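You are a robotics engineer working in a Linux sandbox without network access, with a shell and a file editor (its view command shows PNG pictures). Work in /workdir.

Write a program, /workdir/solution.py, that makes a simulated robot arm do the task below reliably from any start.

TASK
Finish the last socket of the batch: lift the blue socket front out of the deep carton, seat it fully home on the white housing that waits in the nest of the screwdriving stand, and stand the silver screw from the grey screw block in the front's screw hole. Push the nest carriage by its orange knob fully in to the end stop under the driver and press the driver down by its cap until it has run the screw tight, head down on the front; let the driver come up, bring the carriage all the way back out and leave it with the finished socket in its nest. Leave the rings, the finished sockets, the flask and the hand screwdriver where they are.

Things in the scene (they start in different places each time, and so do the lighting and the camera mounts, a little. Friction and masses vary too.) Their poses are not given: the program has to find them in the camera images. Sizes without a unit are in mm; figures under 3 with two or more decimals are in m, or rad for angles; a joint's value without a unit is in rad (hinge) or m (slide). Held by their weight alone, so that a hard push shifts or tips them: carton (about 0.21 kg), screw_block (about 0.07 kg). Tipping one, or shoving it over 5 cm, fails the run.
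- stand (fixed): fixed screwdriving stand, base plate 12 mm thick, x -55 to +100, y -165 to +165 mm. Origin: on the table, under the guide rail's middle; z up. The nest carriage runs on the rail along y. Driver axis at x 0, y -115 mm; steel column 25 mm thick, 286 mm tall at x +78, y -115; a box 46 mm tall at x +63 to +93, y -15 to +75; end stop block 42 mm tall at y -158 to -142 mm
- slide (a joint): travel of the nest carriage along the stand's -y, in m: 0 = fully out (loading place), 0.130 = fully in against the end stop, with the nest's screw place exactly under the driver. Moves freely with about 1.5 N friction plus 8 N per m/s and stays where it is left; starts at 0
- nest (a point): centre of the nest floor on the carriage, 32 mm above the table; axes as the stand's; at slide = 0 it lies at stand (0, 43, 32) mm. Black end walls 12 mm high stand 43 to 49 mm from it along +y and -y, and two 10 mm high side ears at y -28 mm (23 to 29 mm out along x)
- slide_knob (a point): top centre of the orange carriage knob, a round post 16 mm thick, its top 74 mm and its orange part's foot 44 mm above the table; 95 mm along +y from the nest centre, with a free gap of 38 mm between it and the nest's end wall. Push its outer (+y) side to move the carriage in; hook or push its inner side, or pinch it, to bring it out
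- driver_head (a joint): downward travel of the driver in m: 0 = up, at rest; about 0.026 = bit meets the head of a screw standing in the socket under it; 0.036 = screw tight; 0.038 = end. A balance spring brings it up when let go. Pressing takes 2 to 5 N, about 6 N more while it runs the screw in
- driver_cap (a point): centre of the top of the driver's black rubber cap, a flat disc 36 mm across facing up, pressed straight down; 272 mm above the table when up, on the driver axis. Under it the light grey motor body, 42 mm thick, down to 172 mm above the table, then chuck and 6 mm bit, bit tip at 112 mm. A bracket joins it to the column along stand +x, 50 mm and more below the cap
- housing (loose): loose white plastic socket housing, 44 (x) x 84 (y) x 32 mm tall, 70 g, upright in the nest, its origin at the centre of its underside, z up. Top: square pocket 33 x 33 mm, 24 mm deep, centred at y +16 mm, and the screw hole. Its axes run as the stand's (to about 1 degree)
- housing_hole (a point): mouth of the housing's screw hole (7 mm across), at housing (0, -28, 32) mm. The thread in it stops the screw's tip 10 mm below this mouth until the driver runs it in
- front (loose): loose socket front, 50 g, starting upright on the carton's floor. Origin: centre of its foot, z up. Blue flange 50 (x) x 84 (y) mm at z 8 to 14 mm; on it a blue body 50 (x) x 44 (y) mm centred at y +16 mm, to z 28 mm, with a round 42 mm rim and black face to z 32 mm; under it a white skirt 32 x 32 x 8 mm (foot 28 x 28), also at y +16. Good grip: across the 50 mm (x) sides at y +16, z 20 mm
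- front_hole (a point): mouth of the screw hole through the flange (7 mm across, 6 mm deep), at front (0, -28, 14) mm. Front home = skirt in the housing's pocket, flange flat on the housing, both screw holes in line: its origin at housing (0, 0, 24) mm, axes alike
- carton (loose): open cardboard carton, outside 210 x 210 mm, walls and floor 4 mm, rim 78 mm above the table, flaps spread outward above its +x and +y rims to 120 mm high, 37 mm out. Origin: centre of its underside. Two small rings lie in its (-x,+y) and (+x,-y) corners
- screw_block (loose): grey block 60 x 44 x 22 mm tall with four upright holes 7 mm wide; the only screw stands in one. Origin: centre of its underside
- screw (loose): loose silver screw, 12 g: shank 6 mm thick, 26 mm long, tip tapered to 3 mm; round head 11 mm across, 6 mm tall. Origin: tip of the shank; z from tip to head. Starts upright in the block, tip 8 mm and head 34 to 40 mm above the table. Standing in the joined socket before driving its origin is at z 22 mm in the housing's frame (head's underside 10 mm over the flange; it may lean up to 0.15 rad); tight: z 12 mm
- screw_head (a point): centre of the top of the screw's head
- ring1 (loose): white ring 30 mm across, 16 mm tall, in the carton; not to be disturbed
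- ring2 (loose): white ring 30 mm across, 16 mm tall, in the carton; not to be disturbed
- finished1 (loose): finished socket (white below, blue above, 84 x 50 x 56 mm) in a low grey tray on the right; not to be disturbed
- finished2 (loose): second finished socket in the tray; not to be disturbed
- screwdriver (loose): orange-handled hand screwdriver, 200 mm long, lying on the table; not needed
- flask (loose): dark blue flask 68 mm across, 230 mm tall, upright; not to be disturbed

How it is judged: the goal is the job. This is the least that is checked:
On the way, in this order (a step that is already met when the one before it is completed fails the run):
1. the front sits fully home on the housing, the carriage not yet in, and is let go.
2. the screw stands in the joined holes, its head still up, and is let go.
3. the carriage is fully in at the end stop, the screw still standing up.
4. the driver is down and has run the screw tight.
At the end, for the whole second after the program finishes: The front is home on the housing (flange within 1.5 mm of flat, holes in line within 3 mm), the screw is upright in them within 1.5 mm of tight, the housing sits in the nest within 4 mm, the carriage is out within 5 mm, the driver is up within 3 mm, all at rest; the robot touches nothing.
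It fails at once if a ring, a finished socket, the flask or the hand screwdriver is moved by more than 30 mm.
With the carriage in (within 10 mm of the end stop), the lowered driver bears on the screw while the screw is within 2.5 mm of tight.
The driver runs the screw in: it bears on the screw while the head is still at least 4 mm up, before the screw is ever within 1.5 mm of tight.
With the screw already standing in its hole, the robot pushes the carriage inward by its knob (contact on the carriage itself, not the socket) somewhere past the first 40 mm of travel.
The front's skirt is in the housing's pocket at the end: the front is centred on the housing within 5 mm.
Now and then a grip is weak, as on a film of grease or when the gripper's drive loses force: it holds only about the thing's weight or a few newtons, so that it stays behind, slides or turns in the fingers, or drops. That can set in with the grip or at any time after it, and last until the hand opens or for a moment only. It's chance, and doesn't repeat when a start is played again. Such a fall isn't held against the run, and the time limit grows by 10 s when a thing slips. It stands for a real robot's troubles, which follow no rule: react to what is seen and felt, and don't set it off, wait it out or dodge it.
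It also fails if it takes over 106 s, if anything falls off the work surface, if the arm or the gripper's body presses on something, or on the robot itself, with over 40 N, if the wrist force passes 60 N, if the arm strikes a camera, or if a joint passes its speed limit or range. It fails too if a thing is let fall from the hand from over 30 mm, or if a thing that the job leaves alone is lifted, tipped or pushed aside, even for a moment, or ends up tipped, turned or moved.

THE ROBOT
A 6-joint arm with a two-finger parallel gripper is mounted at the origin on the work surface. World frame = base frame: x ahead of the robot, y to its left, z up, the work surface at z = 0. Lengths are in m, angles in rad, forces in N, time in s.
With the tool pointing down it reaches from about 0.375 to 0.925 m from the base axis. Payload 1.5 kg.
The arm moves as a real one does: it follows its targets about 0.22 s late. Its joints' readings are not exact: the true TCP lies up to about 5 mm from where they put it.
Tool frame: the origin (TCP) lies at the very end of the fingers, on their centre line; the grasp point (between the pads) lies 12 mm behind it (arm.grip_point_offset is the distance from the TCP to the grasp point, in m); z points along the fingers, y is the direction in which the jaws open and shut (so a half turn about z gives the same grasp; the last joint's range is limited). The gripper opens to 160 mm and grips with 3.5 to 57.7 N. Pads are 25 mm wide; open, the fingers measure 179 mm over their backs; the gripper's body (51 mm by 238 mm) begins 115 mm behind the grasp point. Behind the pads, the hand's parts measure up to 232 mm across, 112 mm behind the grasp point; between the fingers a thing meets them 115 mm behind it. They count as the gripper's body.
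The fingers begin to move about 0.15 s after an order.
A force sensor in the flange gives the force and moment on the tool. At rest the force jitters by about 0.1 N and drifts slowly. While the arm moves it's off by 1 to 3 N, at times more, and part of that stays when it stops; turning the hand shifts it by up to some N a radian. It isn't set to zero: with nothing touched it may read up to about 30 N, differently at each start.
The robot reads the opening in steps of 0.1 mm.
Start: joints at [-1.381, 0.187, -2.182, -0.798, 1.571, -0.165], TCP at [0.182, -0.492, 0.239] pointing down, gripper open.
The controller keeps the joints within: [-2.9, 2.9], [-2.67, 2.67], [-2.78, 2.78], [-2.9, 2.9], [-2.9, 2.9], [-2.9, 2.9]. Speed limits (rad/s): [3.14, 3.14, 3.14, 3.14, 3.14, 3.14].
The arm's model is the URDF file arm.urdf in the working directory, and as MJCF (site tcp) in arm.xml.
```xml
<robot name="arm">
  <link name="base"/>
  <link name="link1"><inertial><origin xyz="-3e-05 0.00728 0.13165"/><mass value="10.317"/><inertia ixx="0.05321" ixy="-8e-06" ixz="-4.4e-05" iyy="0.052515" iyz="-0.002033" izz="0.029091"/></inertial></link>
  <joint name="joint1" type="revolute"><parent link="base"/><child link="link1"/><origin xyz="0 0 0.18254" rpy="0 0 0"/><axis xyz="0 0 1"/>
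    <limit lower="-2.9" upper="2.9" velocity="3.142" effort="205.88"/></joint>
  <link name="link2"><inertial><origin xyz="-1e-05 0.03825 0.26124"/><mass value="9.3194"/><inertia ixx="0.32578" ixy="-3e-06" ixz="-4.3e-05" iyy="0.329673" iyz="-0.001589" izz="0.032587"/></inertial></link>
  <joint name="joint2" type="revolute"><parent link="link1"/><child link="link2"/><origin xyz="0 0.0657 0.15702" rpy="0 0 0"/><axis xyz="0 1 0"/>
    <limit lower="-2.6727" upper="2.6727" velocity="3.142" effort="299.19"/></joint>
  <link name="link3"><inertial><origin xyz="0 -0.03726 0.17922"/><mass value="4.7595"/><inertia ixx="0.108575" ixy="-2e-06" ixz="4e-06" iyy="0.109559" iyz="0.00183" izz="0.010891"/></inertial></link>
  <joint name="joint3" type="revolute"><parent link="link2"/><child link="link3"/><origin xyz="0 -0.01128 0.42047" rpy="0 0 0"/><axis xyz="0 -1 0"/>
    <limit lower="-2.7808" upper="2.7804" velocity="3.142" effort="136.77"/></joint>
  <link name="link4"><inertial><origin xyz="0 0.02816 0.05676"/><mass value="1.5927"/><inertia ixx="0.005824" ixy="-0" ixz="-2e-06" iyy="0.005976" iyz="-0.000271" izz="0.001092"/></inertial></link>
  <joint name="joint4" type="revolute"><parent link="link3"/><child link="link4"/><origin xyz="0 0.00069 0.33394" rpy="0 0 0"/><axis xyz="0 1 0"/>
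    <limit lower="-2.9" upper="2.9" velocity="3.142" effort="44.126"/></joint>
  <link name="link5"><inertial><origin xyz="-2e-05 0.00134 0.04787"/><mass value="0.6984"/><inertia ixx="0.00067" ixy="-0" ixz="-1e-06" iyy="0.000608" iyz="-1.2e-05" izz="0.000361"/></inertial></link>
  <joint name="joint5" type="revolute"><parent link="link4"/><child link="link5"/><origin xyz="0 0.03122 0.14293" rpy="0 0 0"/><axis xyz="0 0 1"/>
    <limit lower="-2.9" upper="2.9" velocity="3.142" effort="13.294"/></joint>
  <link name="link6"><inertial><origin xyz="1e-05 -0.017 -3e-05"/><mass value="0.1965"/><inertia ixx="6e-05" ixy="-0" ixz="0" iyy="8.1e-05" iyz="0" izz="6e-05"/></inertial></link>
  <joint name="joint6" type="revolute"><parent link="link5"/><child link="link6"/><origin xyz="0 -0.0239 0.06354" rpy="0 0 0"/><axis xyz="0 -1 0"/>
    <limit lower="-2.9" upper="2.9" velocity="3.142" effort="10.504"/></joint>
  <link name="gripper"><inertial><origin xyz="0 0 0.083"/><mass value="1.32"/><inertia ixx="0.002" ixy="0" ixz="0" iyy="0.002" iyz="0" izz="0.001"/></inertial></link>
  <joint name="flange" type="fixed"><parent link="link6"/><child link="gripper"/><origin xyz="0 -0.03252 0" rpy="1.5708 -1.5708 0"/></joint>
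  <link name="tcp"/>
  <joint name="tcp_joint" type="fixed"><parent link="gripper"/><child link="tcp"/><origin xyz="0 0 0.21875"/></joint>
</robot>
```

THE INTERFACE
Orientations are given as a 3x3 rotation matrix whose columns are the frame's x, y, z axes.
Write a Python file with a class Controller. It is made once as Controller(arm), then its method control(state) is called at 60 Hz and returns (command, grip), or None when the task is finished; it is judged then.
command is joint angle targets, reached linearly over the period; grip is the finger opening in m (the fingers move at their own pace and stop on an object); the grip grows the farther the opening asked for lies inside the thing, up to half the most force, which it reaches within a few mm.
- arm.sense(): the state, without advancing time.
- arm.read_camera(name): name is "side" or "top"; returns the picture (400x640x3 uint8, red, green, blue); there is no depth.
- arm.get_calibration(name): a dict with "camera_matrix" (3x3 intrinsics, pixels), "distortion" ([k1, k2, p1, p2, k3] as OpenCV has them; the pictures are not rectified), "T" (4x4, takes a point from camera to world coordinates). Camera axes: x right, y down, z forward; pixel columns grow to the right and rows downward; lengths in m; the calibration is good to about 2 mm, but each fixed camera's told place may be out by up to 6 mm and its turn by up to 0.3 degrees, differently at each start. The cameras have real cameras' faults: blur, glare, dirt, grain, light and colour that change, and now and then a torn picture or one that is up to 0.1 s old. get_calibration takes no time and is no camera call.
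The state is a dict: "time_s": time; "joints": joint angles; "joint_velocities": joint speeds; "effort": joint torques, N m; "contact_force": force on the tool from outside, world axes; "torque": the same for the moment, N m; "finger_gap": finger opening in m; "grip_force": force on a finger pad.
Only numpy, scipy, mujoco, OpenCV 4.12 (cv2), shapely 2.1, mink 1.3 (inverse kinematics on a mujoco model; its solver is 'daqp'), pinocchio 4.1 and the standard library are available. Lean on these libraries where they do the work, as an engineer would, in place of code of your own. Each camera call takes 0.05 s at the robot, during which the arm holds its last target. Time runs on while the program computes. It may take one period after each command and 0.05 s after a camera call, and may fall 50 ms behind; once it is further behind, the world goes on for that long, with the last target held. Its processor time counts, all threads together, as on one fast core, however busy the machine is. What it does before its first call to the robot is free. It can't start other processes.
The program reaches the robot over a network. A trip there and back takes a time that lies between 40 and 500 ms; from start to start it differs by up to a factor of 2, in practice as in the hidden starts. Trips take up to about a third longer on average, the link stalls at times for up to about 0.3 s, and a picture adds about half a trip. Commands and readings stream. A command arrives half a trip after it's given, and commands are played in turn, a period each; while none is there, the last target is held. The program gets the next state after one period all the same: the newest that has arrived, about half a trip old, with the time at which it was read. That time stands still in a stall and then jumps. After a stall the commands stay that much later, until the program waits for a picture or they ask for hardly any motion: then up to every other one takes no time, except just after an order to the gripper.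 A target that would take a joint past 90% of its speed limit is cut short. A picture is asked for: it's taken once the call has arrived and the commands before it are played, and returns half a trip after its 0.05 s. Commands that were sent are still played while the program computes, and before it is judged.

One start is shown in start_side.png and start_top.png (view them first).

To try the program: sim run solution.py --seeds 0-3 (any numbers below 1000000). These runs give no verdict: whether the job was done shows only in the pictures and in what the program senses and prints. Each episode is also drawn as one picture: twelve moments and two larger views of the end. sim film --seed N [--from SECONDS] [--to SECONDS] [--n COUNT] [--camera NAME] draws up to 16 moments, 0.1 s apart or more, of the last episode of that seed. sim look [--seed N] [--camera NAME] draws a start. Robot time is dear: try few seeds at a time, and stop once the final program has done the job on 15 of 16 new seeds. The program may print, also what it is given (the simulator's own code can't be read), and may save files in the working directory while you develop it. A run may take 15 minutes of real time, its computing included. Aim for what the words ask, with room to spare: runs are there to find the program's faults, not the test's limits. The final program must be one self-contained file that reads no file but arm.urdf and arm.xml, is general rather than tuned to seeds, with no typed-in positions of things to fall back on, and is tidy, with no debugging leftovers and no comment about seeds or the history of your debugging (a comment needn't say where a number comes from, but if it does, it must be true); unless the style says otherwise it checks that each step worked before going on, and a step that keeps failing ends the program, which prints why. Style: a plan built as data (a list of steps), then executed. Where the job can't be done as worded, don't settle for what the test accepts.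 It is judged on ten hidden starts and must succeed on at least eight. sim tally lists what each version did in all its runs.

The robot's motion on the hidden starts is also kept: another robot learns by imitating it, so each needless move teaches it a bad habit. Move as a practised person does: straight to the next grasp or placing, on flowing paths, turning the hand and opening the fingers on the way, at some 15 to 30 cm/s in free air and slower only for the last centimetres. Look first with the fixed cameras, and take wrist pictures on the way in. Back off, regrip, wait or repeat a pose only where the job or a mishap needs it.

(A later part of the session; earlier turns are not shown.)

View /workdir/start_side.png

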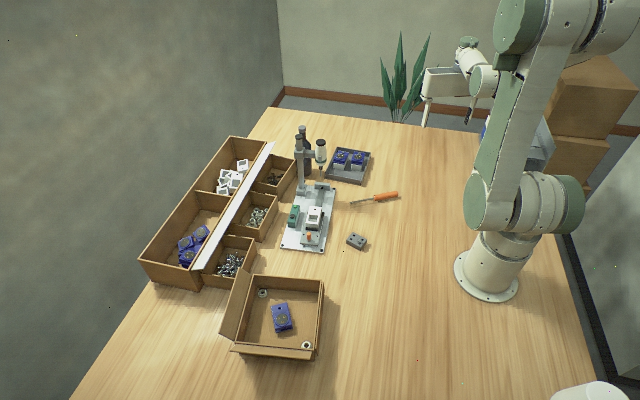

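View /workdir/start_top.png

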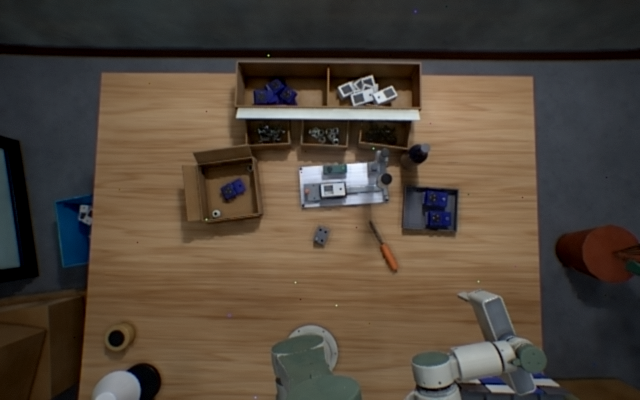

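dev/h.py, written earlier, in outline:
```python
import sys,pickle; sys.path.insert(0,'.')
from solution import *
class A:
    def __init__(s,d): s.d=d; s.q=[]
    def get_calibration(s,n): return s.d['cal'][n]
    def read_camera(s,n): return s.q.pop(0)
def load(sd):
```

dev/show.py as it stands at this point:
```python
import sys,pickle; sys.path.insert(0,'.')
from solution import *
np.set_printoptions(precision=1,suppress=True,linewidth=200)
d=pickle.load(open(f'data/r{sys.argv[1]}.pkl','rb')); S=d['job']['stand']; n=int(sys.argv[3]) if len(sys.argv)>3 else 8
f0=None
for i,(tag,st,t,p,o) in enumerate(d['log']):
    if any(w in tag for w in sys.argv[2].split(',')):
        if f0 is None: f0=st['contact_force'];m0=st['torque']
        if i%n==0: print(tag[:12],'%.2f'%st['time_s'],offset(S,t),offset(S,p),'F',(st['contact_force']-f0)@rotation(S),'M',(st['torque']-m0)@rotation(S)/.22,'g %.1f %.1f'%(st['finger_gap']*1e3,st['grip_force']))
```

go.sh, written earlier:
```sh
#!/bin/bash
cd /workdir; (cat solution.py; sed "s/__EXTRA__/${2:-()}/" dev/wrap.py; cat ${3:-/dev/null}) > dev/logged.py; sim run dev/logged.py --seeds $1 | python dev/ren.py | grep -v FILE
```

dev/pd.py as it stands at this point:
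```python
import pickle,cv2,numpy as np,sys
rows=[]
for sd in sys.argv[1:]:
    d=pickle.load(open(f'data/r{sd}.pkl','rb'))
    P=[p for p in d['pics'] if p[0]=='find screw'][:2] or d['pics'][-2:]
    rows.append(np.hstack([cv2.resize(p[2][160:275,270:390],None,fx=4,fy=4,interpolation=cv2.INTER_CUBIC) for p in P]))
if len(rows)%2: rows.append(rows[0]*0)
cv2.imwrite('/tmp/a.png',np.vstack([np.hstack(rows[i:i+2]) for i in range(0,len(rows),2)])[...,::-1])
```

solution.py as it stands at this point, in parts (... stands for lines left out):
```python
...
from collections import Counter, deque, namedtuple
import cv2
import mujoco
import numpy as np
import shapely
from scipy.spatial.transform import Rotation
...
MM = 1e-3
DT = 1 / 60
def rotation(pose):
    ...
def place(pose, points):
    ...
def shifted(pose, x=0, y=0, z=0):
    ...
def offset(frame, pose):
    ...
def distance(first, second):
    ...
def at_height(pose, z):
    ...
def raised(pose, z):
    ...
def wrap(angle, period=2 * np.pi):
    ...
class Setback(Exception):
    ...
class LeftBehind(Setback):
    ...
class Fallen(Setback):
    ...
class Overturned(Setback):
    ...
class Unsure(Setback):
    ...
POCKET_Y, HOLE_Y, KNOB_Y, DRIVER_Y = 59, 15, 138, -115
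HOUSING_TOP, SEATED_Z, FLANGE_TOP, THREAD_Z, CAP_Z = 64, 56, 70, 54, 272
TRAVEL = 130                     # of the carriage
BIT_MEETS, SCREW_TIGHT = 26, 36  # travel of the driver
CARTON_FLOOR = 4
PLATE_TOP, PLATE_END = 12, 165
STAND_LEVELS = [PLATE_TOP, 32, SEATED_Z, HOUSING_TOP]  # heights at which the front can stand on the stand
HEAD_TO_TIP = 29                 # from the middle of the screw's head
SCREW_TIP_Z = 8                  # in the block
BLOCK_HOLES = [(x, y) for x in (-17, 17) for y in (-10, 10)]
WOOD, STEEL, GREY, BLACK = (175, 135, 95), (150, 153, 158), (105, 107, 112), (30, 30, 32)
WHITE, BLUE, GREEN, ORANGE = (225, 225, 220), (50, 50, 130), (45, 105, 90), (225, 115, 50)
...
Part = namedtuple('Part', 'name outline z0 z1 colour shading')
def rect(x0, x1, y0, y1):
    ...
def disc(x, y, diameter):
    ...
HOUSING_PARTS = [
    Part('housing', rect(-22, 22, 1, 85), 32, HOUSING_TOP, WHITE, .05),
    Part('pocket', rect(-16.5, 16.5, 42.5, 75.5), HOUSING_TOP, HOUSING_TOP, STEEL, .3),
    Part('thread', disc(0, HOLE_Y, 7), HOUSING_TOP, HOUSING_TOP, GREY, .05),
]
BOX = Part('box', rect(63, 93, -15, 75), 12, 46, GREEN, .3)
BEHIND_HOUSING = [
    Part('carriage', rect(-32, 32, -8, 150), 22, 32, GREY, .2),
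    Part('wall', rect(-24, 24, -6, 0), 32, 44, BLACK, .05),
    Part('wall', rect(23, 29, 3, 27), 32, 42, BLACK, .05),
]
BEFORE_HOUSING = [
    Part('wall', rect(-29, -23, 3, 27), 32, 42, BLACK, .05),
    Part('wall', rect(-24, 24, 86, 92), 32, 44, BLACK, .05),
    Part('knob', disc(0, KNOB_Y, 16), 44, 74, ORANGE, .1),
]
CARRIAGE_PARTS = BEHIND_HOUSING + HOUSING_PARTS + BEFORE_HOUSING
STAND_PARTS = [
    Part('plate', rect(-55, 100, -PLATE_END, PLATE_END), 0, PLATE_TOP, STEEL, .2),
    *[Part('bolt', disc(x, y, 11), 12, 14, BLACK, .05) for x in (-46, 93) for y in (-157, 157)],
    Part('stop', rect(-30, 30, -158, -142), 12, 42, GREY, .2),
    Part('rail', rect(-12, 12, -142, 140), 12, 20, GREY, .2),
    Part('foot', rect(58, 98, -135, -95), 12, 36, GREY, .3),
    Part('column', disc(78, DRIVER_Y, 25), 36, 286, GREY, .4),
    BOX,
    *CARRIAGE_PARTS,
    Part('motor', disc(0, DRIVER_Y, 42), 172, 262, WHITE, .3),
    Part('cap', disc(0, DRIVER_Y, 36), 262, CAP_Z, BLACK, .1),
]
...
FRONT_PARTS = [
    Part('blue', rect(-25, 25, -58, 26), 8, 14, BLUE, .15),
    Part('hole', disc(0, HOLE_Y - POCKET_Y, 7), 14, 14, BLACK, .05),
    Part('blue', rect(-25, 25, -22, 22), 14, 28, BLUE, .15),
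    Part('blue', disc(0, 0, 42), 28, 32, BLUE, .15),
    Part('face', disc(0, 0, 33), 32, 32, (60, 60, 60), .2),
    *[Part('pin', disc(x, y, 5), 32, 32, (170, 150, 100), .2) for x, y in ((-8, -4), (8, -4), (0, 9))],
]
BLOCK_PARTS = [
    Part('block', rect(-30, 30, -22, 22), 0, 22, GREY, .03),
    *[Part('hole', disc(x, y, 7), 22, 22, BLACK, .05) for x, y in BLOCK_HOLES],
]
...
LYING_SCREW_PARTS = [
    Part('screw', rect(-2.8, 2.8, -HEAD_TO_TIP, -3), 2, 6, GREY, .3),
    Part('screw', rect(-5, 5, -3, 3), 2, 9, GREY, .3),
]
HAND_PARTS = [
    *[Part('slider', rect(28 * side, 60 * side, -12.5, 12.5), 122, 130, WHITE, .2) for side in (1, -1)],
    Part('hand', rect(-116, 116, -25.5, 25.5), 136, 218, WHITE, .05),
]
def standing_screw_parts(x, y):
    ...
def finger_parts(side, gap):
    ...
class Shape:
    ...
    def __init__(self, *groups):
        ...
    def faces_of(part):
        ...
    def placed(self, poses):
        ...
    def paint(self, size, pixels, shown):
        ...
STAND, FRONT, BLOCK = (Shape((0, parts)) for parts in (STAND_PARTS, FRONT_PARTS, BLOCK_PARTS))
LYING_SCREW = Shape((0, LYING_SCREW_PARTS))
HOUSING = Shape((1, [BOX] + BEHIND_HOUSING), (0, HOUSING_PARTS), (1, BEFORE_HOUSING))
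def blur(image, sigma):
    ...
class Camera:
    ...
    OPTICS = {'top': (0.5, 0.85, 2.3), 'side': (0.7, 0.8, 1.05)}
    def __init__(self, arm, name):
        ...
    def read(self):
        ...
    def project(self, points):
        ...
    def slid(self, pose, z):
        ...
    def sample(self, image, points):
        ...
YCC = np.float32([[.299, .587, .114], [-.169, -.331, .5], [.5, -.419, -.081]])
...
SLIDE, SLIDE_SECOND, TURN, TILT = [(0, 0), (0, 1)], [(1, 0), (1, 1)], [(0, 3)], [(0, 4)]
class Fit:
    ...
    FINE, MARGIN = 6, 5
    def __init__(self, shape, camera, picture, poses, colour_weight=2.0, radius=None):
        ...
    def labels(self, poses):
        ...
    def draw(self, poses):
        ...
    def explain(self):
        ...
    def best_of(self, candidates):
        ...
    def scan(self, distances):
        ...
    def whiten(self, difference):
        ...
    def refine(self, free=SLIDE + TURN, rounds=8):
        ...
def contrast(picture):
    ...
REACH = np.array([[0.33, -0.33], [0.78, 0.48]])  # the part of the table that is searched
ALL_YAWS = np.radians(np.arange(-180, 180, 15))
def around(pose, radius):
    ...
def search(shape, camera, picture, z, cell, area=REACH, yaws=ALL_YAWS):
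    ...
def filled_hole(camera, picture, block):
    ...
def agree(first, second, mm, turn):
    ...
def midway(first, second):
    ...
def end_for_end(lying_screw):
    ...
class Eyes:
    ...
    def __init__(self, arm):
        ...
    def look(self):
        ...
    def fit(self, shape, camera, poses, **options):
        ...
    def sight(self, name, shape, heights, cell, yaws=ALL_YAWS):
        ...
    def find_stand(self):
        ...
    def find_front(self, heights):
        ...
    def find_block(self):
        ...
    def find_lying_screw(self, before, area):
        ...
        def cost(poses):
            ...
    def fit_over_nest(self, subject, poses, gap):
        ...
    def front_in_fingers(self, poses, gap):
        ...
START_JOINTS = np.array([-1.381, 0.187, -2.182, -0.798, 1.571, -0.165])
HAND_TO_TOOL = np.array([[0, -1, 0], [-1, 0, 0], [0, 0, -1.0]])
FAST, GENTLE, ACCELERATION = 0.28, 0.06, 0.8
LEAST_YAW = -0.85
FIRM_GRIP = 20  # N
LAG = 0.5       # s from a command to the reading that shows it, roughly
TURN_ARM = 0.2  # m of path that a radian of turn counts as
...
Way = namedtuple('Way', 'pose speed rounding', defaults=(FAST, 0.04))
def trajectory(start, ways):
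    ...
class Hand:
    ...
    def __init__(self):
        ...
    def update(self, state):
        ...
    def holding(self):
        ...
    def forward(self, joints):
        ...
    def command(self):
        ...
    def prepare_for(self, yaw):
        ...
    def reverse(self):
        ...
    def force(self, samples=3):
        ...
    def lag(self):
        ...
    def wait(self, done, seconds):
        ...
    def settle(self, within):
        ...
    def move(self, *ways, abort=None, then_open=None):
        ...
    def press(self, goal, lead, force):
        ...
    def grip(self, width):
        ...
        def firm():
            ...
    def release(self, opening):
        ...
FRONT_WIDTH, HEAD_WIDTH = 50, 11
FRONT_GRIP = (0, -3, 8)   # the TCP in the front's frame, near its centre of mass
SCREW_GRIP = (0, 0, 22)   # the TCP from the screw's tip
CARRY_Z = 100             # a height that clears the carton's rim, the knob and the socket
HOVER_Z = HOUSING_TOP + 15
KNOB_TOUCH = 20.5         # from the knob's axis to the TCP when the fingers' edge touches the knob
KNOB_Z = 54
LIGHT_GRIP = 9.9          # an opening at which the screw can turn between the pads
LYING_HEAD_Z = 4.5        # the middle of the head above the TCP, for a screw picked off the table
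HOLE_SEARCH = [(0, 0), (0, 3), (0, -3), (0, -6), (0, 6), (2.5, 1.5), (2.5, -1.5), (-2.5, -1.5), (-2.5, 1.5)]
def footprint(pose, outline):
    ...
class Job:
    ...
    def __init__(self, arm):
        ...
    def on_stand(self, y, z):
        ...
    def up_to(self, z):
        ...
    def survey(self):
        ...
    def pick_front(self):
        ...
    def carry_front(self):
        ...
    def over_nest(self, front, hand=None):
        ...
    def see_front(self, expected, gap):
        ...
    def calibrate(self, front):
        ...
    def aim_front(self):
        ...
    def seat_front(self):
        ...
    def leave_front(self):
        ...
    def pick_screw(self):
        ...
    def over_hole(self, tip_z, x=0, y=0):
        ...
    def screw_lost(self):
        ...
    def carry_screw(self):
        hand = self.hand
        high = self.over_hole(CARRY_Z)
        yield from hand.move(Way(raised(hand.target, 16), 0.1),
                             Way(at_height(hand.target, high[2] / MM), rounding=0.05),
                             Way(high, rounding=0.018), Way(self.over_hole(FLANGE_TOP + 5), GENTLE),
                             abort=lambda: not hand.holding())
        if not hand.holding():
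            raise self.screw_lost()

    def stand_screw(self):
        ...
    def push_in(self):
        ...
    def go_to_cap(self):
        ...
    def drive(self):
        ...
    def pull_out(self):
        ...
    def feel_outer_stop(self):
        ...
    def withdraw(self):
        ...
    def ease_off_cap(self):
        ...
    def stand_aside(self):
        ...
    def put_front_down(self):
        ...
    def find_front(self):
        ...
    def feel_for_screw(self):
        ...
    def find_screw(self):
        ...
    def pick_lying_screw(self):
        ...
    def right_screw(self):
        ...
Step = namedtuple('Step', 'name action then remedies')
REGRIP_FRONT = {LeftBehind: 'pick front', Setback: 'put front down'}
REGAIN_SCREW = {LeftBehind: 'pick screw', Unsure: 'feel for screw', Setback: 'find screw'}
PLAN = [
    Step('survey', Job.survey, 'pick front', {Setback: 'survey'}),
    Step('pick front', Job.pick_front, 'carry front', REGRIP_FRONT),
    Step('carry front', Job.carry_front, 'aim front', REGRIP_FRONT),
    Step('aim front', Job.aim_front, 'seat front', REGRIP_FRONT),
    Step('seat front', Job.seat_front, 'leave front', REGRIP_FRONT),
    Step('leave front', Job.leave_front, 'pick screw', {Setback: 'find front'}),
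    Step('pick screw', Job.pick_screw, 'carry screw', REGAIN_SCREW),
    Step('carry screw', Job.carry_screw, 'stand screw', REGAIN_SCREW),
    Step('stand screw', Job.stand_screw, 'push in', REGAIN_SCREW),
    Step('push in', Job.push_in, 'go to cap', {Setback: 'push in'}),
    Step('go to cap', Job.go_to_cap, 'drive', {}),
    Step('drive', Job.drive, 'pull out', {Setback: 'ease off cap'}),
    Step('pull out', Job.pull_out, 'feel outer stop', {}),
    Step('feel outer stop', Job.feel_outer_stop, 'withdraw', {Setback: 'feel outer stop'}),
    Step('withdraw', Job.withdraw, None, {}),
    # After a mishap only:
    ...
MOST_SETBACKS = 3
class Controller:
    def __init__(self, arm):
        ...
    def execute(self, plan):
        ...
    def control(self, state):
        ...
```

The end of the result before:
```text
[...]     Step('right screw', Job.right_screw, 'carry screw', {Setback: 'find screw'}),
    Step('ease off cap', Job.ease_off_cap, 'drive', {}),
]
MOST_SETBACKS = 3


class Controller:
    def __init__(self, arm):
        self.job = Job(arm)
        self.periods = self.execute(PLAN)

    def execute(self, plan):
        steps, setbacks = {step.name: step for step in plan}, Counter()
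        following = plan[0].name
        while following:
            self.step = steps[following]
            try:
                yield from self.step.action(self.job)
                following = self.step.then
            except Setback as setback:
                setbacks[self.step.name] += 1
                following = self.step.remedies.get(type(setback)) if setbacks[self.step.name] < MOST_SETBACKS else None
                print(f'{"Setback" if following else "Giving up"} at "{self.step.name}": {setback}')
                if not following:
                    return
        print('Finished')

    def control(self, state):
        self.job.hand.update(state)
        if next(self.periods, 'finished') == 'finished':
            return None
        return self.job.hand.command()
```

```bash
cd /workdir && md5sum solution.py && sim run solution.py --seeds 100-107
```

```text
82b459d9b1702a1f12d7167e5c8827cb  solution.py
seed 100: ran (36.38 s, 1.26 s of it while the program computed)
  peaks (forces smoothed over 0.04 s; joint_speed as a share of its limit): {'wrist_N': 29.8, 'joint_speed': 0.32}
  printed:
    Finished
seed 101: ran (37.56 s, 1.07 s of it while the program computed)
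  peaks (forces smoothed over 0.04 s; joint_speed as a share of its limit): {'wrist_N': 29.76, 'joint_speed': 0.32}
  printed:
    Finished
seed 102: ran (36.28 s, 0.98 s of it while the program computed)
  peaks (forces smoothed over 0.04 s; joint_speed as a share of its limit): {'wrist_N': 33.28, 'joint_speed': 0.32}
  printed:
    Finished
seed 103: ran (36.64 s, 0.58 s of it while the program computed)
  peaks (forces smoothed over 0.04 s; joint_speed as a share of its limit): {'wrist_N': 29.92, 'joint_speed': 0.33}
  printed:
    Finished
seed 104: ran (41.03 s, 1.02 s of it while the program computed)
  peaks (forces smoothed over 0.04 s; joint_speed as a share of its limit): {'wrist_N': 30.6, 'joint_speed': 0.33}
  printed:
    Setback at "carry front": the front stayed behind
    Setback at "stand screw": the screw was not felt to reach the thread
    Finished
seed 105: ran (38.08 s, 1.04 s of it while the program computed)
  peaks (forces smoothed over 0.04 s; joint_speed as a share of its limit): {'wrist_N': 32.27, 'joint_speed': 0.32}
  printed:
    Finished
seed 106: ran (38.58 s, 1.02 s of it while the program computed)
  peaks (forces smoothed over 0.04 s; joint_speed as a share of its limit): {'wrist_N': 29.57, 'joint_speed': 0.34}
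  printed:
    Finished
seed 107: ran (35.79 s, 0.94 s of it while the program computed)
  peaks (forces smoothed over 0.04 s; joint_speed as a share of its limit): {'wrist_N': 30.7, 'joint_speed': 0.3}
  printed:
    Finished
seed 100 drawn, picture: /workdir/pics/film_78_100.png
seed 101 drawn, picture: /workdir/pics/film_78_101.png
seed 102 drawn, picture: /workdir/pics/film_78_102.png
seed 103 drawn, picture: /workdir/pics/film_78_103.png
seed 104 drawn, picture: /workdir/pics/film_78_104.png
seed 105 drawn, picture: /workdir/pics/film_78_105.png
seed 106 drawn, picture: /workdir/pics/film_78_106.png
seed 107 drawn, picture: /workdir/pics/film_78_107.png
8 run
```

```bash
cd /workdir && md5sum solution.py && sim tally | tail -5 && ls -t pics | head -20
```

View /workdir/pics/film_78_104.png

```text
82b459d9b1702a1f12d7167e5c8827cb  solution.py
version 9, dev/logged.py: 2 runs, on seeds 22-23; peak wrist force 34 N, highest fall 74 mm, largest shift of a thing to be left alone 4 mm
version 10, dev/logged.py: 3 runs, on seeds 22,36-37; peak wrist force 31 N, highest fall 76 mm, largest shift of a thing to be left alone 2 mm
version 11, dev/logged.py: 1 runs, on seeds 36; peak wrist force 32 N, highest fall 57 mm, largest shift of a thing to be left alone 3 mm
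version 12, dev/logged.py: 4 runs, on seeds 30-31,38-39; peak wrist force 62 N, highest fall 29 mm, largest shift of a thing to be left alone 2 mm
version 13, solution.py as it stands: 8 runs, on seeds 100-107; peak wrist force 33 N, highest fall 0 mm, largest shift of a thing to be left alone 2 mm
film_78_107.png
film_78_106.png
film_78_105.png
film_78_104.png
film_78_103.png
film_78_102.png
film_78_101.png
film_78_100.png
part_2_39.png
film_70_39.png
film_70_38.png
film_70_31.png
film_70_30.png
film_66_36.png
film_65_37.png
film_65_36.png
film_65_22.png
part_1_22.png
film_62_23.png
film_62_22.png
```

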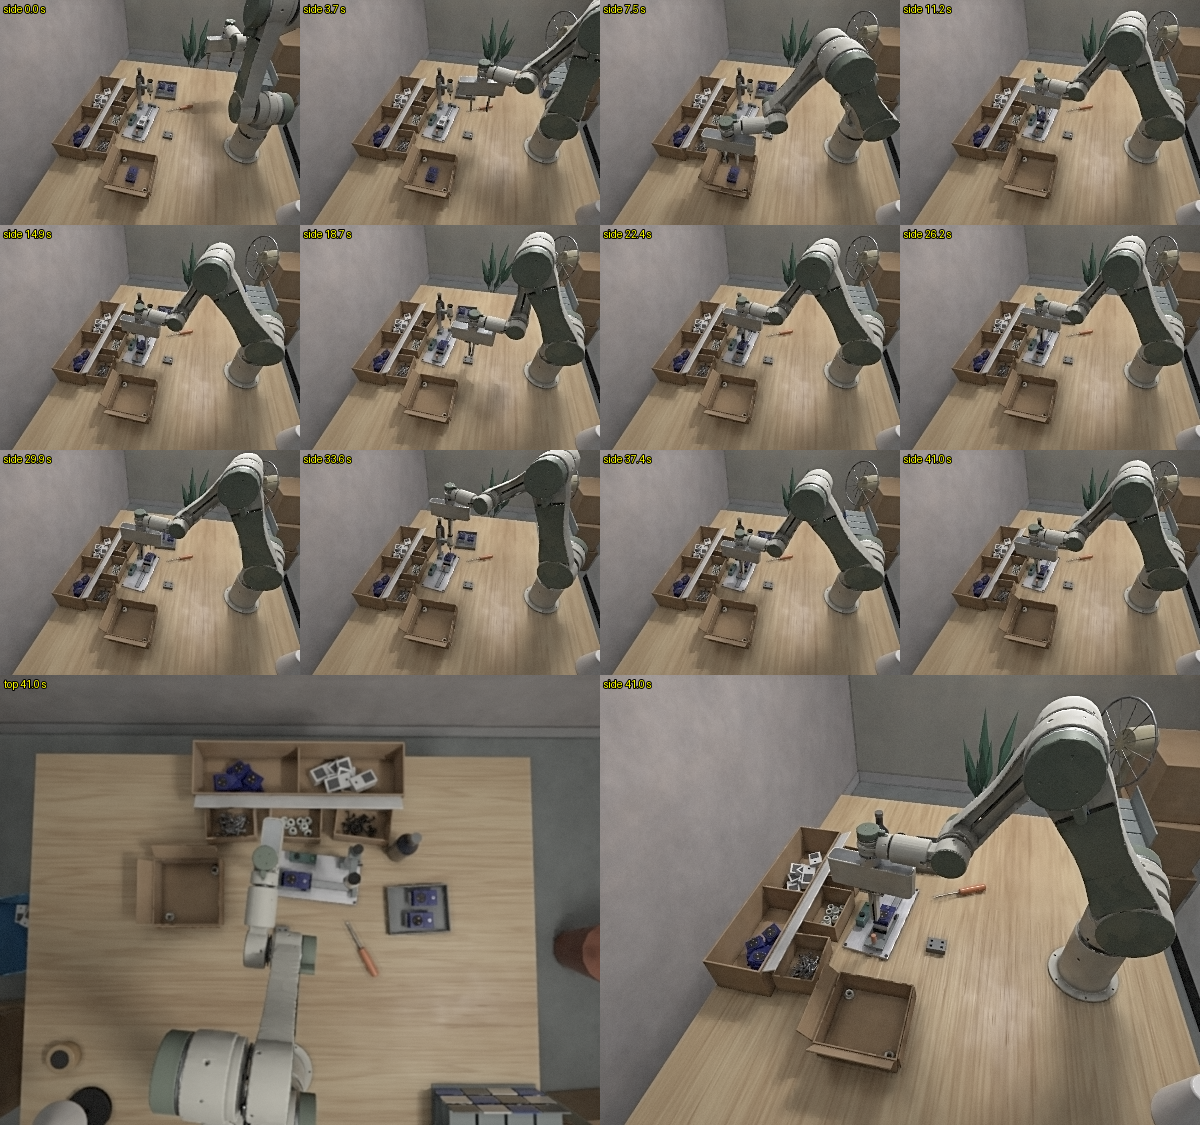

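```bash
cd /workdir && cat > dev/h15.py <<'E'
from h import *
for sd in (13,14,15,16,17,19,20,22,23,30,32,33,34,35,36,37):
    d,a,e=load(sd); S=e.find_stand(); b0,scr=e.find_block()
    p0=e.fit(BLOCK,e.side,b0).refine().poses[0]; first=e.pictures[e.side]
    a.q=[p[2] for p in d['pics'][-2:]]; e.look()
    p1=e.fit(BLOCK,e.side,p0).refine().poses[0]
    L=[l for l in d['log'] if l[0]=='carry screw'][:70]
    dev=max(np.linalg.norm(l[3][:2]-L[0][3][:2])*1e3 for l in L if l[3][2]<L[0][3][2]+.014)
    print(sd,'block shift',(p1-p0)[:2]*1e3,'turn %.1f'%np.degrees(p1[3]-p0[3]),'| hand sway while shank in block %.1f'%dev)
E
python dev/h15.py; python dev/show.py 34 'pick screw,carry screw' 4 | tail -48 | head -36
```

```text
13 block shift [-2.9  0.6] turn 1.4 | hand sway while shank in block 3.0
14 block shift [-2.6  0.3] turn -0.4 | hand sway while shank in block 0.8
15 block shift [-2.7  0.4] turn 0.5 | hand sway while shank in block 3.8
16 block shift [-2.7  0.7] turn 1.3 | hand sway while shank in block 3.7
17 block shift [-1.7  0.2] turn 1.3 | hand sway while shank in block 2.4
19 block shift [-3.7  0.9] turn -0.0 | hand sway while shank in block 4.2
20 block shift [-2.1  1.1] turn 1.3 | hand sway while shank in block 3.4
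22 block shift [-0.3  0.1] turn 0.2 | hand sway while shank in block 2.8
23 block shift [-3.5  1.4] turn 3.0 | hand sway while shank in block 4.4
30 block shift [-2.2 -1.1] turn -1.3 | hand sway while shank in block 3.3
32 block shift [-2.2  0.7] turn 2.6 | hand sway while shank in block 3.6
33 block shift [-2.9  0.5] turn 1.5 | hand sway while shank in block 3.4
34 block shift [-2.8  0.9] turn 0.7 | hand sway while shank in block 3.4
35 block shift [-1.6  0.4] turn -0.3 | hand sway while shank in block 2.4
36 block shift [-2.5  0.8] turn 1.7 | hand sway while shank in block 3.5
37 block shift [-2.3  1.1] turn 2.0 | hand sway while shank in block 3.5
pick screw 13.47 [-139.1  104.   110.6] [-59.5  73.7 116.4] F [ 2.3  0.3 -6.5] M [-0.4 -2.2  0.1] g 32.1 0.0
pick screw 13.53 [-146.9  106.9  104.7] [-74.   79.2 116.5] F [ 3.2 -0.5 -5.6] M [-0.4 -2.2  0.1] g 30.6 0.0
pick screw 13.59 [-152.3  108.9   96.1] [-90.7  85.6 116.6] F [ 2.8 -0.3 -5.8] M [-0.3 -2.   0.1] g 30.1 0.0
pick screw 13.67 [-155.2  110.    84.2] [-108.2   92.4  116.3] F [ 1.4 -0.8 -4.9] M [-0.2 -1.8  0.1] g 30.0 0.0
pick screw 13.72 [-156.   110.3   69.3] [-119.7   96.9  115.2] F [ 1.4  0.8 -6.7] M [-0.2 -1.7  0. ] g 30.0 0.0
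pick screw 13.80 [-156.   110.3   55.4] [-131.4  101.4  112. ] F [ 1.8 -0.1 -5. ] M [-0.3 -1.7  0.1] g 30.0 0.0
pick screw 13.87 [-156.   110.3   44.9] [-138.8  104.4  106.6] F [ 1.9  0.1 -5.8] M [-0.2 -1.8  0.1] g 30.0 0.0
pick screw 13.92 [-156.   110.3   37.7] [-142.8  106.1  100.6] F [ 1.8  0.8 -5. ] M [-0.2 -1.8  0.1] g 30.0 0.0
pick screw 14.00 [-156.   110.3   32.7] [-147.   107.6   86.7] F [ 1.6  0.2 -6.8] M [-0.3 -1.9  0.1] g 30.0 0.0
pick screw 14.06 [-156.   110.3   30.3] [-149.   108.2   75. ] F [ 1.3  1.  -8. ] M [-0.3 -2.   0.1] g 30.0 0.0
pick screw 14.12 [-156.   110.3   30. ] [-150.8  108.6   62.4] F [ 1.2  1.1 -7.4] M [-0.4 -2.   0. ] g 30.0 0.0
pick screw 14.20 [-156.   110.3   30. ] [-151.9  108.8   50.8] F [ 2.2 -1.2 -7.3] M [-0.4 -2.1  0. ] g 30.0 0.0
pick screw 14.27 [-156.   110.3   30. ] [-152.8  109.    42.8] F [ 1.  -0.9 -8.2] M [-0.4 -2.1  0. ] g 30.0 0.0
pick screw 14.33 [-156.   110.3   30. ] [-153.7  109.2   37.1] F [ 0.8 -0.2 -6.3] M [-0.4 -2.1  0.1] g 30.0 0.0
pick screw 14.39 [-156.   110.3   30. ] [-153.7  109.2   34.3] F [ 2.1 -0.3 -7.3] M [-0.4 -2.2  0.1] g 30.0 0.0
pick screw 14.47 [-156.   110.3   30. ] [-153.6  109.4   32.8] F [ 1.6 -0.  -6.2] M [-0.4 -2.1  0. ] g 30.0 0.0
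pick screw 14.53 [-156.   110.3   30. ] [-153.2  109.5   32.4] F [ 2.1 -0.4 -6. ] M [-0.4 -2.2  0.1] g 30.0 0.0
pick screw 14.57 [-156.   110.3   30. ] [-153.2  109.6   32.2] F [ 1.9 -0.5 -6.2] M [-0.4 -2.2  0.1] g 30.0 0.0
pick screw 14.67 [-156.   110.3   30. ] [-153.9  109.8   31.6] F [ 2.  -0.2 -6.5] M [-0.4 -2.2  0. ] g 29.2 0.0
pick screw 14.73 [-156.   110.3   30. ] [-154.5  110.    31.3] F [ 1.8 -0.3 -6.1] M [-0.4 -2.2  0.1] g 20.4 0.0
pick screw 14.77 [-156.   110.3   30. ] [-154.7  110.1   31.1] F [ 1.7 -0.4 -6.7] M [-0.4 -2.2  0.1] g 14.4 0.0
carry screw 14.87 [-156.   110.3   30. ] [-154.9  110.1   30.9] F [ 2.2 -0.1 -4.6] M [-0.5 -2.4  0. ] g 9.6 28.9
carry screw 14.93 [-156.   110.3   30.8] [-154.9  110.1   30.8] F [ 2.3 -0.4 -3.8] M [-0.4 -2.5  0. ] g 9.6 28.8
carry screw 14.97 [-156.   110.3   34.4] [-154.9  110.1   30.8] F [ 2.3 -0.5 -3.4] M [-0.4 -2.7  0.1] g 9.6 28.8
carry screw 15.06 [-156.   110.3   41.5] [-155.   110.2   30.7] F [ 2.8 -0.4 -3.4] M [-0.4 -2.9  0.1] g 9.6 28.8
carry screw 15.12 [-156.   110.3   52.1] [-155.   110.2   30.7] F [ 2.8 -0.7 -2.7] M [-0.5 -3.   0.1] g 9.6 28.8
carry screw 15.19 [-156.   110.3   66.3] [-155.1  110.2   30.7] F [ 2.8 -0.7 -2.3] M [-0.5 -3.3  0.1] g 9.6 28.8
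carry screw 15.21 [-155.2  109.8   82.4] [-155.1  110.2   30.7] F [ 3.2 -1.  -2.5] M [-0.5 -3.3  0. ] g 9.6 28.9
carry screw 15.21 [-152.3  108.1   96.1] [-155.1  110.2   30.7] F [ 3.2 -1.  -2.5] M [-0.5 -3.3  0. ] g 9.6 28.9
carry screw 15.21 [-147.2  105.   106.4] [-155.1  110.2   30.7] F [ 3.2 -1.  -2.5] M [-0.5 -3.3  0. ] g 9.6 28.9
carry screw 15.47 [-140.   100.6  114. ] [-157.7  110.6   43.7] F [ 2.7 -0.6 -6.9] M [-0.3 -1.9  0.1] g 9.6 28.9
carry screw 15.53 [-130.3   94.7  119.1] [-156.   110.4   50.3] F [ 2.2  0.4 -7. ] M [-0.3 -2.2  0.1] g 9.6 28.8
carry screw 15.60 [-117.5   86.8  121.6] [-155.9  110.4   53.4] F [ 2.6  0.1 -6.6] M [-0.4 -2.3  0.1] g 9.6 28.8
carry screw 15.67 [-102.2   77.5  122. ] [-158.3  110.5   55. ] F [ 2.5 -1.  -9.2] M [-0.5 -2.1  0.1] g 9.6 28.9
carry screw 15.73 [-86.3  67.8 122. ] [-159.9  111.    62. ] F [ 1.8  1.6 -8.7] M [-0.2 -2.1  0.1] g 9.6 28.9
carry screw 15.80 [-70.3  58.1 122. ] [-159.   110.8   73.7] F [ 1.3 -1.9 -7.8] M [-0.2 -1.8  0. ] g 9.6 28.9
```

```bash
cd /workdir && python - <<'E'
s=open('solution.py').read()
a="Way(raised(hand.target, 16), 0.1),\n"
assert s.count(a)==1
s=s.replace(a,"Way(raised(hand.target, 18), 0.035, 0.002),  # a fast pull would drag the block\n")
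open('solution.py','w').write(s)
E
awk 'length>120{print FNR": "length}' solution.py; md5sum solution.py; sim run solution.py --seeds 200-203 | grep -v drawn; sim tally | tail -1
```

```text
97104df912ac98d5b1b3227f5647eba9  solution.py
seed 200: ran (40.31 s, 1.74 s of it while the program computed)
  peaks (forces smoothed over 0.04 s; joint_speed as a share of its limit): {'wrist_N': 33.48, 'joint_speed': 0.32}
  printed:
    Finished
seed 201: ran (37.58 s, 1.55 s of it while the program computed)
  peaks (forces smoothed over 0.04 s; joint_speed as a share of its limit): {'wrist_N': 29.76, 'joint_speed': 0.33}
  printed:
    Finished
seed 202: ran (38.62 s, 1.11 s of it while the program computed)
  peaks (forces smoothed over 0.04 s; joint_speed as a share of its limit): {'wrist_N': 32.32, 'joint_speed': 0.34}
  printed:
    Finished
seed 203: ran (37.5 s, 0.81 s of it while the program computed)
  peaks (forces smoothed over 0.04 s; joint_speed as a share of its limit): {'wrist_N': 31.47, 'joint_speed': 0.32}
  printed:
    Finished
4 run
version 14, solution.py as it stands: 4 runs, on seeds 200-203; peak wrist force 34 N, highest fall 0 mm, largest shift of a thing to be left alone 3 mm
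```

```bash
cd /workdir && dev/go.sh 34 2>&1 | grep -v drawn; sed -i 's/^for sd in (.*):/for sd in sys.argv[1:]:/' dev/h15.py; python dev/h15.py 34; python dev/show.py 34 'carry screw' 5 | head -18
```

```text
seed 34: ran (36.22 s, 0.62 s of it while the program computed)
  peaks (forces smoothed over 0.04 s; joint_speed as a share of its limit): {'wrist_N': 33.4, 'joint_speed': 0.33}
  printed:
    Finished
     pick front 0.0, carry front 5.8, seat front 8.5, leave front 11.2, pick screw 11.4, carry screw 14.1, stand screw 16.2, push in 20.4, go to cap 24.0, drive 26.7, pull out 29.0, feel outer stop 32.5, withdraw 33.4,
1 run
34 block shift [0.2 0.2] turn -0.6 | hand sway while shank in block 2.0
carry screw 14.12 [-156.   110.3   30.2] [-154.8  110.1   31. ] F [ 0.7 -0.   1.2] M [ 0.  -0.1  0.1] g 9.6 28.9
carry screw 14.21 [-156.   110.3   32.1] [-154.8  110.1   30.9] F [ 1.  -0.5  2.2] M [-0.  -0.4  0.1] g 9.6 28.8
carry screw 14.29 [-156.   110.3   35. ] [-155.2  110.2   30.6] F [ 0.7 -0.6  0.8] M [-0.  -0.1  0.1] g 10.2 9.0
carry screw 14.37 [-156.   110.3   38. ] [-155.7  110.3   30.3] F [ 0.7 -0.   0.5] M [ 0. -0.  0.] g 10.8 0.8
carry screw 14.46 [-156.   110.3   40.9] [-156.4  110.4   30.2] F [ 1.1  0.  -0.5] M [ 0.  -0.2  0.1] g 11.0 0.5
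carry screw 14.54 [-156.   110.3   43.8] [-156.7  110.5   31.6] F [ 0.7 -0.6 -0.3] M [ 0.  -0.1  0.1] g 9.6 28.9
carry screw 14.61 [-156.   110.3   47.2] [-156.5  110.4   33.8] F [ 0.7 -0.5 -0.4] M [0. 0. 0.] g 9.6 28.9
carry screw 14.70 [-156.   110.3   54.3] [-156.1  110.4   37.2] F [-0.3 -0.3 -0.6] M [0. 0. 0.] g 9.6 28.9
carry screw 14.77 [-156.   110.3   66.9] [-156.   110.3   39.6] F [ 0.2 -0.  -1.1] M [0. 0. 0.] g 9.6 28.8
carry screw 14.88 [-155.   109.7   84.3] [-156.1  110.4   43.4] F [ 0.5 -0.1  0.2] M [ 0.  0. -0.] g 9.6 28.9
carry screw 14.96 [-150.7  107.1  100.2] [-156.5  110.4   47.2] F [ 0.3 -0.3 -0.5] M [0.  0.2 0. ] g 9.6 28.9
carry screw 15.03 [-143.1  102.5  111.4] [-156.2  110.4   51.6] F [ 1.7  0.1 -1.1] M [ 0.1 -0.2  0.1] g 9.6 28.8
carry screw 15.11 [-131.8   95.6  118.5] [-157.5  110.5   57.1] F [-0.3 -0.3 -2.1] M [0. 0. 0.] g 9.6 28.9
carry screw 15.20 [-115.9   85.9  121.7] [-158.2  110.6   69.8] F [-0.3  0.2 -2. ] M [-0.   0.3  0.1] g 9.6 28.9
carry screw 15.21 [-96.4  74.  122. ] [-158.2  110.6   71.2] F [-1.   0.1 -2.6] M [0.  0.3 0.1] g 9.6 28.9
carry screw 15.21 [-76.5  61.9 122. ] [-158.2  110.6   71.2] F [-1.   0.1 -2.6] M [0.  0.3 0.1] g 9.6 28.9
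carry screw 15.46 [-56.6  49.7 122. ] [-140.1  101.5  110.7] F [1.4 0.1 0.5] M [0.  0.1 0.1] g 9.6 28.9
carry screw 15.54 [-37.1  37.9 122. ] [-131.7   96.8  117.6] F [1.7 0.  0.5] M [-0.2 -0.4  0.1] g 9.6 28.8
```

```bash
cd /workdir && sim run solution.py --seeds 204-209 | grep -v drawn; sim run solution.py --seeds 210-215 | grep -v drawn; sim tally | tail -3; md5sum solution.py; ls -t pics | head -18
```

```text
seed 204: ran (39.02 s, 1.1 s of it while the program computed)
  peaks (forces smoothed over 0.04 s; joint_speed as a share of its limit): {'wrist_N': 33.54, 'joint_speed': 0.32}
  printed:
    Finished
seed 205: ran (37.28 s, 1.14 s of it while the program computed)
  peaks (forces smoothed over 0.04 s; joint_speed as a share of its limit): {'wrist_N': 30.5, 'joint_speed': 0.31}
  printed:
    Finished
seed 206: ran (36.74 s, 1.06 s of it while the program computed)
  peaks (forces smoothed over 0.04 s; joint_speed as a share of its limit): {'wrist_N': 29.96, 'joint_speed': 0.32}
  printed:
    Finished
seed 207: ran (38.7 s, 1.03 s of it while the program computed)
  peaks (forces smoothed over 0.04 s; joint_speed as a share of its limit): {'wrist_N': 31.06, 'joint_speed': 0.32}
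  printed:
    Finished
seed 208: ran (36.83 s, 0.91 s of it while the program computed)
  peaks (forces smoothed over 0.04 s; joint_speed as a share of its limit): {'wrist_N': 29.49, 'joint_speed': 0.3}
  printed:
    Finished
seed 209: ran (40.53 s, 0.92 s of it while the program computed)
  peaks (forces smoothed over 0.04 s; joint_speed as a share of its limit): {'wrist_N': 33.38, 'joint_speed': 0.31}
  printed:
    Finished
6 run
seed 210: ran (39.73 s, 1.02 s of it while the program computed)
  peaks (forces smoothed over 0.04 s; joint_speed as a share of its limit): {'wrist_N': 31.95, 'joint_speed': 0.33}
  printed:
    Finished
seed 211: ran (40.31 s, 0.98 s of it while the program computed)
  peaks (forces smoothed over 0.04 s; joint_speed as a share of its limit): {'wrist_N': 31.03, 'joint_speed': 0.32}
  printed:
    Finished
seed 212: ran (37.51 s, 1.13 s of it while the program computed)
  peaks (forces smoothed over 0.04 s; joint_speed as a share of its limit): {'wrist_N': 29.7, 'joint_speed': 0.33}
  printed:
    Finished
seed 213: ran (35.68 s, 1.14 s of it while the program computed)
  peaks (forces smoothed over 0.04 s; joint_speed as a share of its limit): {'wrist_N': 31.89, 'joint_speed': 0.32}
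  printed:
    Finished
seed 214: ran (38.06 s, 1.02 s of it while the program computed)
  peaks (forces smoothed over 0.04 s; joint_speed as a share of its limit): {'wrist_N': 32.44, 'joint_speed': 0.32}
  printed:
    Finished
seed 215: ran (36.6 s, 1.03 s of it while the program computed)
  peaks (forces smoothed over 0.04 s; joint_speed as a share of its limit): {'wrist_N': 28.43, 'joint_speed': 0.33}
  printed:
    Finished
6 run
version 13, solution.py: 8 runs, on seeds 100-107; peak wrist force 33 N, highest fall 0 mm, largest shift of a thing to be left alone 2 mm
version 14, solution.py as it stands: 16 runs, on seeds 200-215; peak wrist force 34 N, highest fall 0 mm, largest shift of a thing to be left alone 3 mm
version 15, dev/logged.py: 1 runs, on seeds 34; peak wrist force 33 N, highest fall 0 mm, largest shift of a thing to be left alone 0 mm
97104df912ac98d5b1b3227f5647eba9  solution.py
film_95_215.png
film_95_214.png
film_95_213.png
film_95_212.png
film_95_211.png
film_95_210.png
film_89_209.png
film_89_208.png
film_89_207.png
film_89_206.png
film_89_205.png
film_89_204.png
film_83_34.png
film_82_203.png
film_82_202.png
film_82_201.png
film_82_200.png
film_78_107.png
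```

```bash
cd /workdir && python - <<'E'
import cv2,glob,numpy as np
T=[]
for sd in range(200,216):
    im=cv2.imread(glob.glob(f'pics/film_*_{sd}.png')[0])
    a=cv2.resize(im[835:925,255:385],None,fx=3.5,fy=3.5,interpolation=cv2.INTER_CUBIC)
    cv2.putText(a,str(sd),(4,22),0,.8,(0,0,255),2); T.append(a)
cv2.imwrite('/tmp/a.png',np.vstack([np.hstack(T[i:i+4]) for i in range(0,16,4)]))
E
grep -n "print(\|open(\|seed\|debug" solution.py
```

View /tmp/a.png

```text
764:def footprint(pose, outline):
1037:        if footprint(self.stand, STAND_PARTS[0].outline).contains(shapely.Point(front[:2])):
1069:        obstacles = (footprint(self.stand, STAND_PARTS[0].outline) | footprint(self.block, BLOCK_PARTS[0].outline)
1076:                      if not obstacles.intersects(footprint(grasp, rect(-18.5, 18.5, -12.5, 12.5)))]
1165:                print(f'{"Setback" if following else "Giving up"} at "{self.step.name}": {setback}')
1168:        print('Finished')
```

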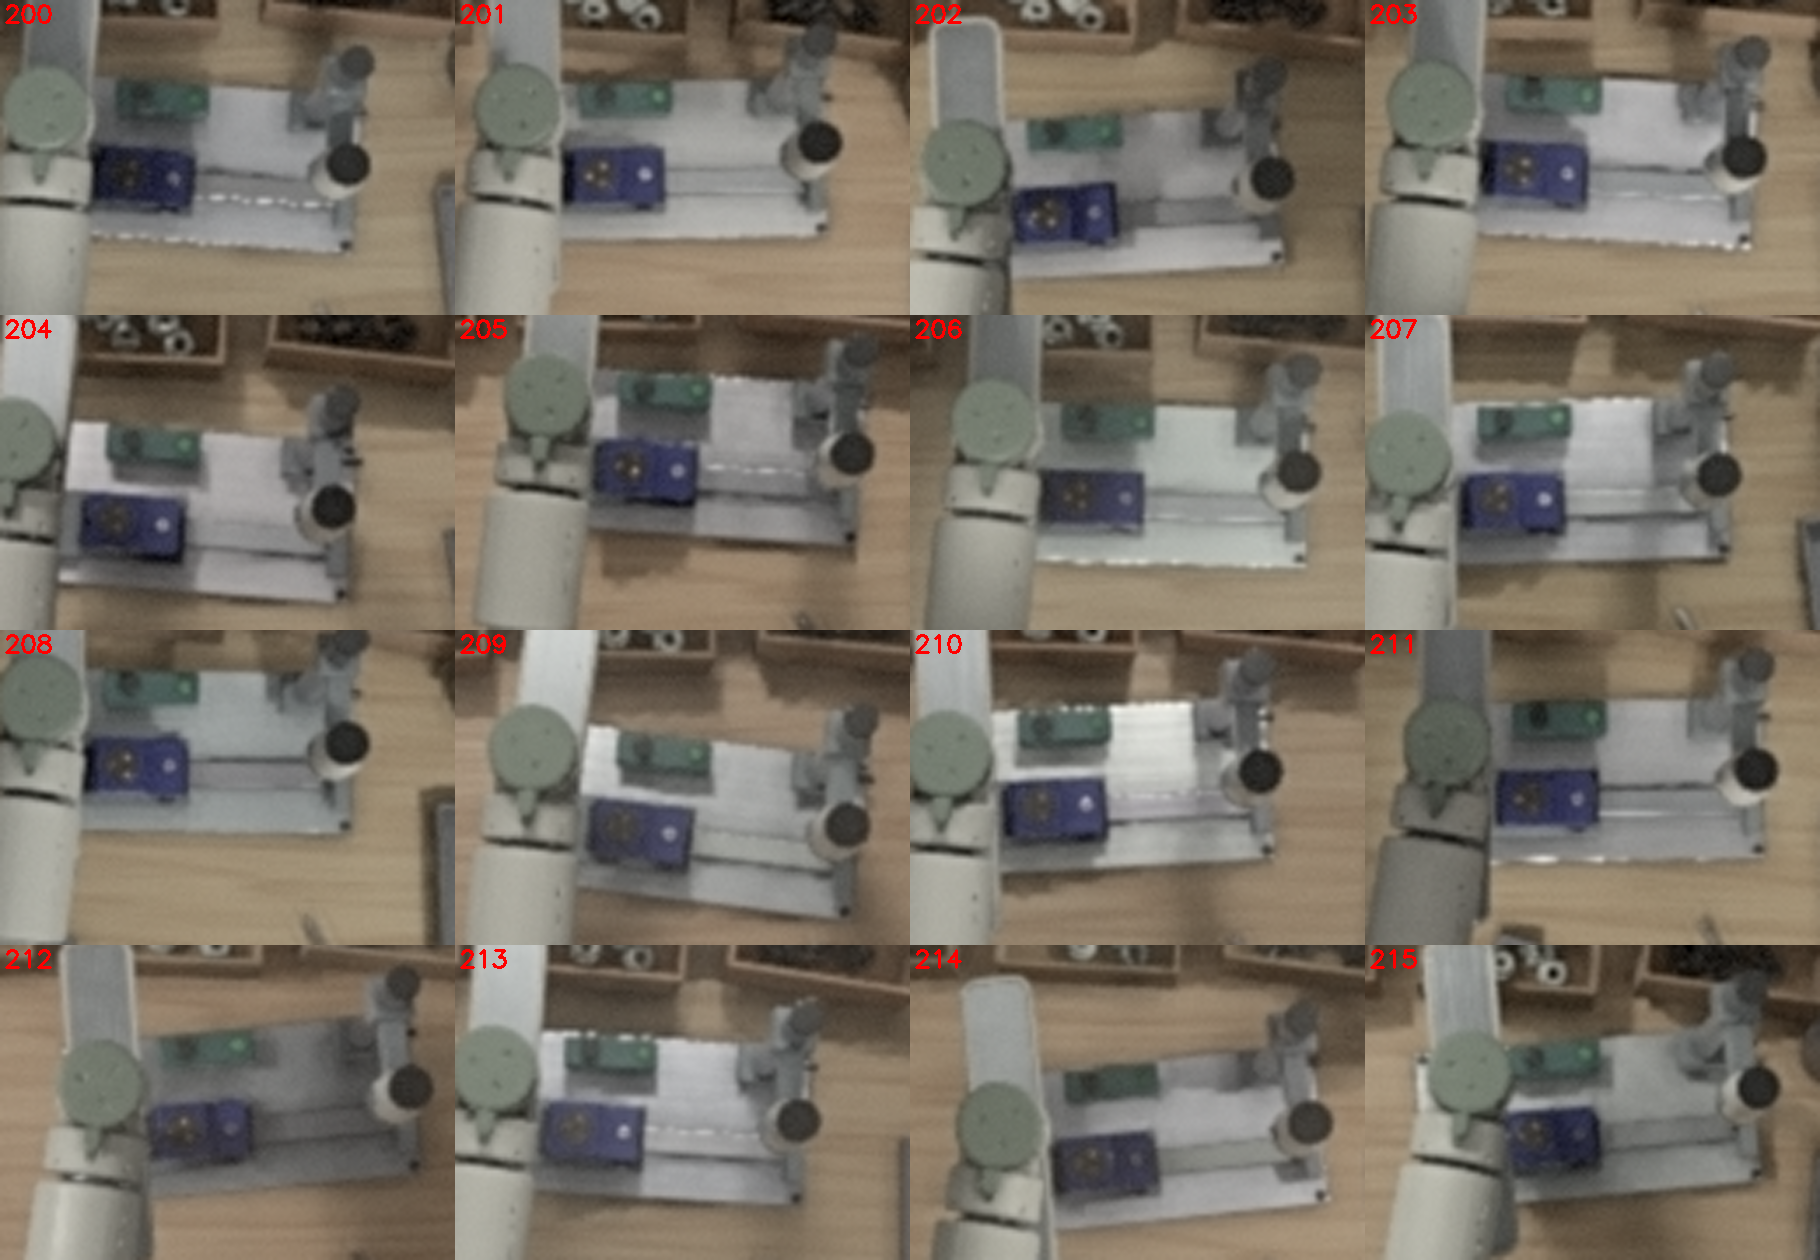

